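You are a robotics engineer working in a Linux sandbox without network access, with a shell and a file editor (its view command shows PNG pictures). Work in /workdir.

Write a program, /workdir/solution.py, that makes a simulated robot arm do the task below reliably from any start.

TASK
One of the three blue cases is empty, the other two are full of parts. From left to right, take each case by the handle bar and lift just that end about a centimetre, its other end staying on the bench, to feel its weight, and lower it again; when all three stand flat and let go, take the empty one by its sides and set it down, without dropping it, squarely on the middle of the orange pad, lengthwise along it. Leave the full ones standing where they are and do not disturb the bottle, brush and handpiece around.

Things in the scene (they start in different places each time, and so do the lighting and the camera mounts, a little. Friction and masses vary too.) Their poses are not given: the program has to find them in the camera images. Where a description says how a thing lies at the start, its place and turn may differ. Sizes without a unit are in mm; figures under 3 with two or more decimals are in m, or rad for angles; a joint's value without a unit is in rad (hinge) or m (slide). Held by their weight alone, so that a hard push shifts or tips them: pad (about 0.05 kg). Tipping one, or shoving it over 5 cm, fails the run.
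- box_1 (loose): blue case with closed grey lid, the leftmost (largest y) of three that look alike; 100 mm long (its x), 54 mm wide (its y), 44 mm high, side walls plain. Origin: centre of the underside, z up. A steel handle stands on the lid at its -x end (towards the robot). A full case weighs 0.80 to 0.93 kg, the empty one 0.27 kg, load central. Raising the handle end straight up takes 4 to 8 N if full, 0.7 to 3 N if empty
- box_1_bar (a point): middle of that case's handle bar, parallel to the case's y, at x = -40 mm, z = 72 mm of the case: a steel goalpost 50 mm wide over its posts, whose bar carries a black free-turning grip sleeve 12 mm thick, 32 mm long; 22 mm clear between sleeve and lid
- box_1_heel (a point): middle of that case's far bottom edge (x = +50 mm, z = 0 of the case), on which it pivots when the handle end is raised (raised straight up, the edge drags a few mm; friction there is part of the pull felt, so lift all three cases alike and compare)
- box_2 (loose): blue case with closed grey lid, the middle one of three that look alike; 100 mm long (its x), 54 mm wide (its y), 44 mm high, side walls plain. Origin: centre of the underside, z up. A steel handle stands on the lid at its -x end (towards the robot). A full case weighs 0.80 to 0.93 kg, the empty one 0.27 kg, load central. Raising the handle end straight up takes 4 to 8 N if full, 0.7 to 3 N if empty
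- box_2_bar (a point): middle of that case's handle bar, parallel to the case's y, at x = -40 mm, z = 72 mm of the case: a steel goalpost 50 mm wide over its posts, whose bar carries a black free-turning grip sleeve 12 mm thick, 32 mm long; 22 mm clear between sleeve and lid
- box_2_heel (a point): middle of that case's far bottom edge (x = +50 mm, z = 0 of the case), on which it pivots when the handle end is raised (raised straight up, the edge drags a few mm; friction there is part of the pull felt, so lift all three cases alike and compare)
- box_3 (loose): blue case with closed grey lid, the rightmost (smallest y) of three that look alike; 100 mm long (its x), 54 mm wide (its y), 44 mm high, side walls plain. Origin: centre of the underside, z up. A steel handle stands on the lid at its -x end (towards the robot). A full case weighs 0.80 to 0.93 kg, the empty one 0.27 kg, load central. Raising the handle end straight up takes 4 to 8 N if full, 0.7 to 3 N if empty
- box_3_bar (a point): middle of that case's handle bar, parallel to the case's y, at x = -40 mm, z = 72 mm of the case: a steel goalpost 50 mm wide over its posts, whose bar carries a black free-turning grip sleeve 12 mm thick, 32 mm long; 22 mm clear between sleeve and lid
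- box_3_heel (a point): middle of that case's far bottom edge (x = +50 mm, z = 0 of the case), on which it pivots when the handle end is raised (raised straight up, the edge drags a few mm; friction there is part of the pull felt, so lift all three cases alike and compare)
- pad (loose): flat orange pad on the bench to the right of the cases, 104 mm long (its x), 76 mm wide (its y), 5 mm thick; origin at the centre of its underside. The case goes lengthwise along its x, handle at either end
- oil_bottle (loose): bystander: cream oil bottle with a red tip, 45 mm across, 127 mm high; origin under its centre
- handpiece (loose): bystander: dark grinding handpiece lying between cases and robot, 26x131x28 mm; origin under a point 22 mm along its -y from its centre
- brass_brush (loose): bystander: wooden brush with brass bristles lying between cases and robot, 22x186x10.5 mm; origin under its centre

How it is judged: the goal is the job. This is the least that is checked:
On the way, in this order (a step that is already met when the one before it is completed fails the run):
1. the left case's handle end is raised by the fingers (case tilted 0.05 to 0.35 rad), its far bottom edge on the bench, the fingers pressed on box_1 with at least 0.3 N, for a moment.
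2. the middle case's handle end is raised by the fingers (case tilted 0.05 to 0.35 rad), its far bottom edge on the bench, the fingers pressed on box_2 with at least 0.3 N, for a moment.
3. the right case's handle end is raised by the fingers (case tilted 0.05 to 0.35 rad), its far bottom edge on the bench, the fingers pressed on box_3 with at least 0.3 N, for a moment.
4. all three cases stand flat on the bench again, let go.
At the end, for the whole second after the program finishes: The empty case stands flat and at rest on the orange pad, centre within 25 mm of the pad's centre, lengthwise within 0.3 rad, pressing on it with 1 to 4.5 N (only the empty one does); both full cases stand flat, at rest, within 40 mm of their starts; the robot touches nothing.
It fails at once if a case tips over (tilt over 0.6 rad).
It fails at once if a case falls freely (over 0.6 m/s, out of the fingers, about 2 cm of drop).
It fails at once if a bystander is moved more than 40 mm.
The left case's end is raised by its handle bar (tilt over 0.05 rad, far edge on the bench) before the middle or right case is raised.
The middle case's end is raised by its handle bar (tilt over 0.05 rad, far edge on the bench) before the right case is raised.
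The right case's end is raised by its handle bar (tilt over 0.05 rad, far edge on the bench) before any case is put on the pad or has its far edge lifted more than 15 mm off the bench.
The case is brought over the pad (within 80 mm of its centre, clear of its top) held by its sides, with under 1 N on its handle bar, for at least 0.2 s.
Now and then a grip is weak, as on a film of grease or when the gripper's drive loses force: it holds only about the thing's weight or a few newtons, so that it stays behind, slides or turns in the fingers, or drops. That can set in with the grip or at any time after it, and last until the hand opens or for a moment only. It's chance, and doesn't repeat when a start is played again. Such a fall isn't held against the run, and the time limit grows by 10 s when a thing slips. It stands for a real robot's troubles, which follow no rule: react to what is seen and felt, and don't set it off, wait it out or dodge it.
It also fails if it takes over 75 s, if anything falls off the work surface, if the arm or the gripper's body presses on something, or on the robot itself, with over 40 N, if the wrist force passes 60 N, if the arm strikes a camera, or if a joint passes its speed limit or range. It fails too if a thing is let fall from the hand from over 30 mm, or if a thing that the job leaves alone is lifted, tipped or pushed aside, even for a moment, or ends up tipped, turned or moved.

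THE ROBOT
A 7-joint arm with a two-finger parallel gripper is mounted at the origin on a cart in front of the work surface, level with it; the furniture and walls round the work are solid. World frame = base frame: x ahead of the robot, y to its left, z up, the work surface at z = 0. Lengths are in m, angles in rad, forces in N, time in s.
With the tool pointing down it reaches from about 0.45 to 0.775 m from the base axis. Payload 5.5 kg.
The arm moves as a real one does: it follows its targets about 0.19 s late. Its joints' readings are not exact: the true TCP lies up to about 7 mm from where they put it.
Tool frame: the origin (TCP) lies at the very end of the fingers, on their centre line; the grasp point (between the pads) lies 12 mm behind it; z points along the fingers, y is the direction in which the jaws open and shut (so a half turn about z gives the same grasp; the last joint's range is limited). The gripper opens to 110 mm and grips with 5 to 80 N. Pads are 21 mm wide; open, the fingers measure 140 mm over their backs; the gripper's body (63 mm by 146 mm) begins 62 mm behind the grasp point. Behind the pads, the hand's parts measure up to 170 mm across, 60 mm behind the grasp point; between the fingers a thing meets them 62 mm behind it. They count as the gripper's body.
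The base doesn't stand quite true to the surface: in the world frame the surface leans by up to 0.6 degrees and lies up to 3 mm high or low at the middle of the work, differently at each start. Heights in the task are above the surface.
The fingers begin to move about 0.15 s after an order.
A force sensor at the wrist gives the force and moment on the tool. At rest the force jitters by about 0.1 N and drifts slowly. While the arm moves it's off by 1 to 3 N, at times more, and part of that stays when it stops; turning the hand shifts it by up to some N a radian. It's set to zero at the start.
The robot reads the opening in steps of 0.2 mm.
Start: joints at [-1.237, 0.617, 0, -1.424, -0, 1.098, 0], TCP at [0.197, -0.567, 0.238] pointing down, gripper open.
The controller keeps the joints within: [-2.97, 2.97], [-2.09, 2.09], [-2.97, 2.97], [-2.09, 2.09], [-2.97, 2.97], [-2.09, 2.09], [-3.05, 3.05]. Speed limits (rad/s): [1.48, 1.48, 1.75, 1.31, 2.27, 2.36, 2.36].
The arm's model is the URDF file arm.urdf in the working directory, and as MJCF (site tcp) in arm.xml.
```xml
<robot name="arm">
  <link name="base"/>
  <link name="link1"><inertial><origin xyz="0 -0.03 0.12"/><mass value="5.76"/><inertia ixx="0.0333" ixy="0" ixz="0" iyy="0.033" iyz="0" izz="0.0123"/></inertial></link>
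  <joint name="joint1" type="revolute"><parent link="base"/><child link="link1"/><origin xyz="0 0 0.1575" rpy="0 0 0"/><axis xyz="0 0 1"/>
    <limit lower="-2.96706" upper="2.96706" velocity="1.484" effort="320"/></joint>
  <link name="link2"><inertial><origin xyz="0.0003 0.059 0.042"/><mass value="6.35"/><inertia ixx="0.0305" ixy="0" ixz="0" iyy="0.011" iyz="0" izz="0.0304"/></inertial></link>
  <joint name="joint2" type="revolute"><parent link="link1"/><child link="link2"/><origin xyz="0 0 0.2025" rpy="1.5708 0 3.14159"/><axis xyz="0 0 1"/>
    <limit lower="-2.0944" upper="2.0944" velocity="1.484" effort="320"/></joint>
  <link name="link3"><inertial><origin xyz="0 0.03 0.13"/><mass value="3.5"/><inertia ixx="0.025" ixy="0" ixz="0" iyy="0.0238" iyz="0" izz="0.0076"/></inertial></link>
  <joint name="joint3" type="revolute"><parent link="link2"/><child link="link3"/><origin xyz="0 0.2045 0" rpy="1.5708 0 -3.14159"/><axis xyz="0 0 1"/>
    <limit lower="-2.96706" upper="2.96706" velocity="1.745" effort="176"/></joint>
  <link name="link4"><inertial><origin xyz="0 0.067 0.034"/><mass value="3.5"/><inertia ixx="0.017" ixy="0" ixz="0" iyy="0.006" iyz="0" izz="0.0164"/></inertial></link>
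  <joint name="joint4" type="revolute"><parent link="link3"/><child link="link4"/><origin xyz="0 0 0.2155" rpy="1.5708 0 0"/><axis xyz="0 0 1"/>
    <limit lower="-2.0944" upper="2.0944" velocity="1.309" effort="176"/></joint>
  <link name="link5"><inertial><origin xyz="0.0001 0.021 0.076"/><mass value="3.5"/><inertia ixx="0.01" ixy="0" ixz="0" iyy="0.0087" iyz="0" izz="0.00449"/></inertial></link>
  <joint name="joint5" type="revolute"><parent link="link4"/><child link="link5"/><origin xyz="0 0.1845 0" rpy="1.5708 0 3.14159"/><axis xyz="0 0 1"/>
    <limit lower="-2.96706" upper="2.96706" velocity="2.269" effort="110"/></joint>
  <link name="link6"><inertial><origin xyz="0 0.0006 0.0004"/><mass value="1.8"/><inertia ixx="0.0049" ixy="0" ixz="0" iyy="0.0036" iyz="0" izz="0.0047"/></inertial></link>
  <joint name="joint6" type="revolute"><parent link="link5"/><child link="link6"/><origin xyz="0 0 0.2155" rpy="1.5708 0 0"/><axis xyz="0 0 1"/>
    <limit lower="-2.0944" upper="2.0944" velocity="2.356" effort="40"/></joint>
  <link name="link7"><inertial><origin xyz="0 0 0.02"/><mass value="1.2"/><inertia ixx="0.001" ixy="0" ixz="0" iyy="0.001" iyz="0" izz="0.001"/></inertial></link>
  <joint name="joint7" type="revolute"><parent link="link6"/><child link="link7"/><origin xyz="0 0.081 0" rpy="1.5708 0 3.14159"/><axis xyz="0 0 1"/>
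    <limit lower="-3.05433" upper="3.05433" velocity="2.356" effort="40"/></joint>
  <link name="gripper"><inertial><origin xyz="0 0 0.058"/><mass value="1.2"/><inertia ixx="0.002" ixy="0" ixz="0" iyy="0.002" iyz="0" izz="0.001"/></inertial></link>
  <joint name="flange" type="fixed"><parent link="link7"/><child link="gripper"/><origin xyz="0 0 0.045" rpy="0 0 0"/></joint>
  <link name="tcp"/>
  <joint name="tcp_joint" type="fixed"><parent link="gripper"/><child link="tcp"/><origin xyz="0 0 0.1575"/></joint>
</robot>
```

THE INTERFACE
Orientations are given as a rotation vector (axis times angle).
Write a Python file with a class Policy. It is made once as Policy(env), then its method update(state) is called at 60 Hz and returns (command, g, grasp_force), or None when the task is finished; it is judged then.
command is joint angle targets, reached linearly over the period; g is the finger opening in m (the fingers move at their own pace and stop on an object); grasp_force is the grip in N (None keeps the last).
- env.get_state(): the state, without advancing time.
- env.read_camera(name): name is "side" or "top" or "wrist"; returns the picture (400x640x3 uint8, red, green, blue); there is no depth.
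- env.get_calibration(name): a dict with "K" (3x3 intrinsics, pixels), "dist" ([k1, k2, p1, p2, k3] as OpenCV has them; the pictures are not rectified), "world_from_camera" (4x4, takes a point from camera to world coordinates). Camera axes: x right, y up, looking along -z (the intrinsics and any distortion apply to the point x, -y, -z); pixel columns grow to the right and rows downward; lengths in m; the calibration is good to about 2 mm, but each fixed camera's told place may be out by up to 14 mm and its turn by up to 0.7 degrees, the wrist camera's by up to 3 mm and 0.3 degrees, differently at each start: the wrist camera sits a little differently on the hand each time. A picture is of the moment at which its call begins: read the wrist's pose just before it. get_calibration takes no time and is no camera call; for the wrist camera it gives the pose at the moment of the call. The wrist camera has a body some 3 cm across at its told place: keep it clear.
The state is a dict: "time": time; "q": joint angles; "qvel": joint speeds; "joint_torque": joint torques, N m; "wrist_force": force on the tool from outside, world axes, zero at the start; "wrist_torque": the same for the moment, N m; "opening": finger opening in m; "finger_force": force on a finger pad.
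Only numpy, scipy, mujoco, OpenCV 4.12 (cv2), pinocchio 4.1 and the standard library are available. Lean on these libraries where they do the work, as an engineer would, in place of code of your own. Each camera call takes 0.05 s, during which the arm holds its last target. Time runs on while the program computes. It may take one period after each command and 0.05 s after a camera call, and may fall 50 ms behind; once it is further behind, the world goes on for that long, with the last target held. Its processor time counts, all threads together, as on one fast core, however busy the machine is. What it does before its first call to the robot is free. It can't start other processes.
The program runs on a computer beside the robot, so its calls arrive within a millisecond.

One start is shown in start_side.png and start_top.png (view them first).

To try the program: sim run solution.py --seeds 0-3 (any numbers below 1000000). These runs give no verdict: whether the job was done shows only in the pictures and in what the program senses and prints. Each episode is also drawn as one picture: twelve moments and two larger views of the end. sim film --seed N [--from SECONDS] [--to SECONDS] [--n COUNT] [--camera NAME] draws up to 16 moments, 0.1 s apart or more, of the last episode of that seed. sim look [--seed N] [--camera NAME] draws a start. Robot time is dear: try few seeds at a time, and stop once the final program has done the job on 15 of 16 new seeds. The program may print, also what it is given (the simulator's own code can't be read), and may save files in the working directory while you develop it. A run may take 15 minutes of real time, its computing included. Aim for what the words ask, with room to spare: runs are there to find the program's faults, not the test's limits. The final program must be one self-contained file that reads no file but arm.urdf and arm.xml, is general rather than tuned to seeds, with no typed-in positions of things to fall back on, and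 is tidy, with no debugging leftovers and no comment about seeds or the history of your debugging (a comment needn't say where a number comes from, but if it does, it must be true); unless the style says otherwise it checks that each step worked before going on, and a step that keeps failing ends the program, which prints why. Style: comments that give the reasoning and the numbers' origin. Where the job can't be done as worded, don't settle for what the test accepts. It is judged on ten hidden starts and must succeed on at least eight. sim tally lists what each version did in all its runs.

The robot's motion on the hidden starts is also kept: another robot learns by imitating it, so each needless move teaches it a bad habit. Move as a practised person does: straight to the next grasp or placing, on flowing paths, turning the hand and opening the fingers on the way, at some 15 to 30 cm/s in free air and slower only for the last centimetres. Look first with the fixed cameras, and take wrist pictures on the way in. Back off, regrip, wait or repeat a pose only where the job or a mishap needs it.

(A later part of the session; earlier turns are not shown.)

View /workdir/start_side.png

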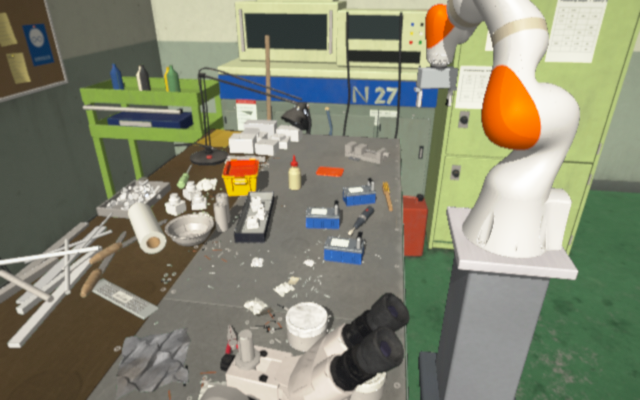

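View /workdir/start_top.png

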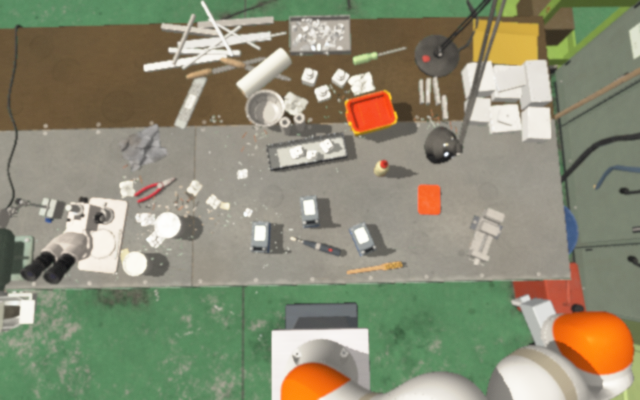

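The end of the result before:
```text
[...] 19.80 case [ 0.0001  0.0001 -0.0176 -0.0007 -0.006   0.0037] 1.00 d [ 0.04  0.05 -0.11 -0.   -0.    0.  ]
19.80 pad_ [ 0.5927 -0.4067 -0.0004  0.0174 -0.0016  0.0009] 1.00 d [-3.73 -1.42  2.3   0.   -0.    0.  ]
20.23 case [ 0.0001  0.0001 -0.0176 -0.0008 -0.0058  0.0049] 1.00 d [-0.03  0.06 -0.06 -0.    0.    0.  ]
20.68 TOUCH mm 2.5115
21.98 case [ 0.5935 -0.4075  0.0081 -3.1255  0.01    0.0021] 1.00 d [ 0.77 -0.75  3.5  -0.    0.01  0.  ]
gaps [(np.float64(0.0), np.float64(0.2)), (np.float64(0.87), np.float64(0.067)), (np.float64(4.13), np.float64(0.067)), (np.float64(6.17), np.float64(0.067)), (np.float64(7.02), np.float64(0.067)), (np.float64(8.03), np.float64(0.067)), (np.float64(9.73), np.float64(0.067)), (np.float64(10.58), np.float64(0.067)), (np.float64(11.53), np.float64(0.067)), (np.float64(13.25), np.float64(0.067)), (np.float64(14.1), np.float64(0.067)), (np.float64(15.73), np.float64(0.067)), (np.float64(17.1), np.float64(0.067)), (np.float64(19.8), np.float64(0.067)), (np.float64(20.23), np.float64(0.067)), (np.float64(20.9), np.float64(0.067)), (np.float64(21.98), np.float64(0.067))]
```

View /workdir/dev/m.png

View /workdir/dev/p.png

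View /workdir/pics/film_4_7.png

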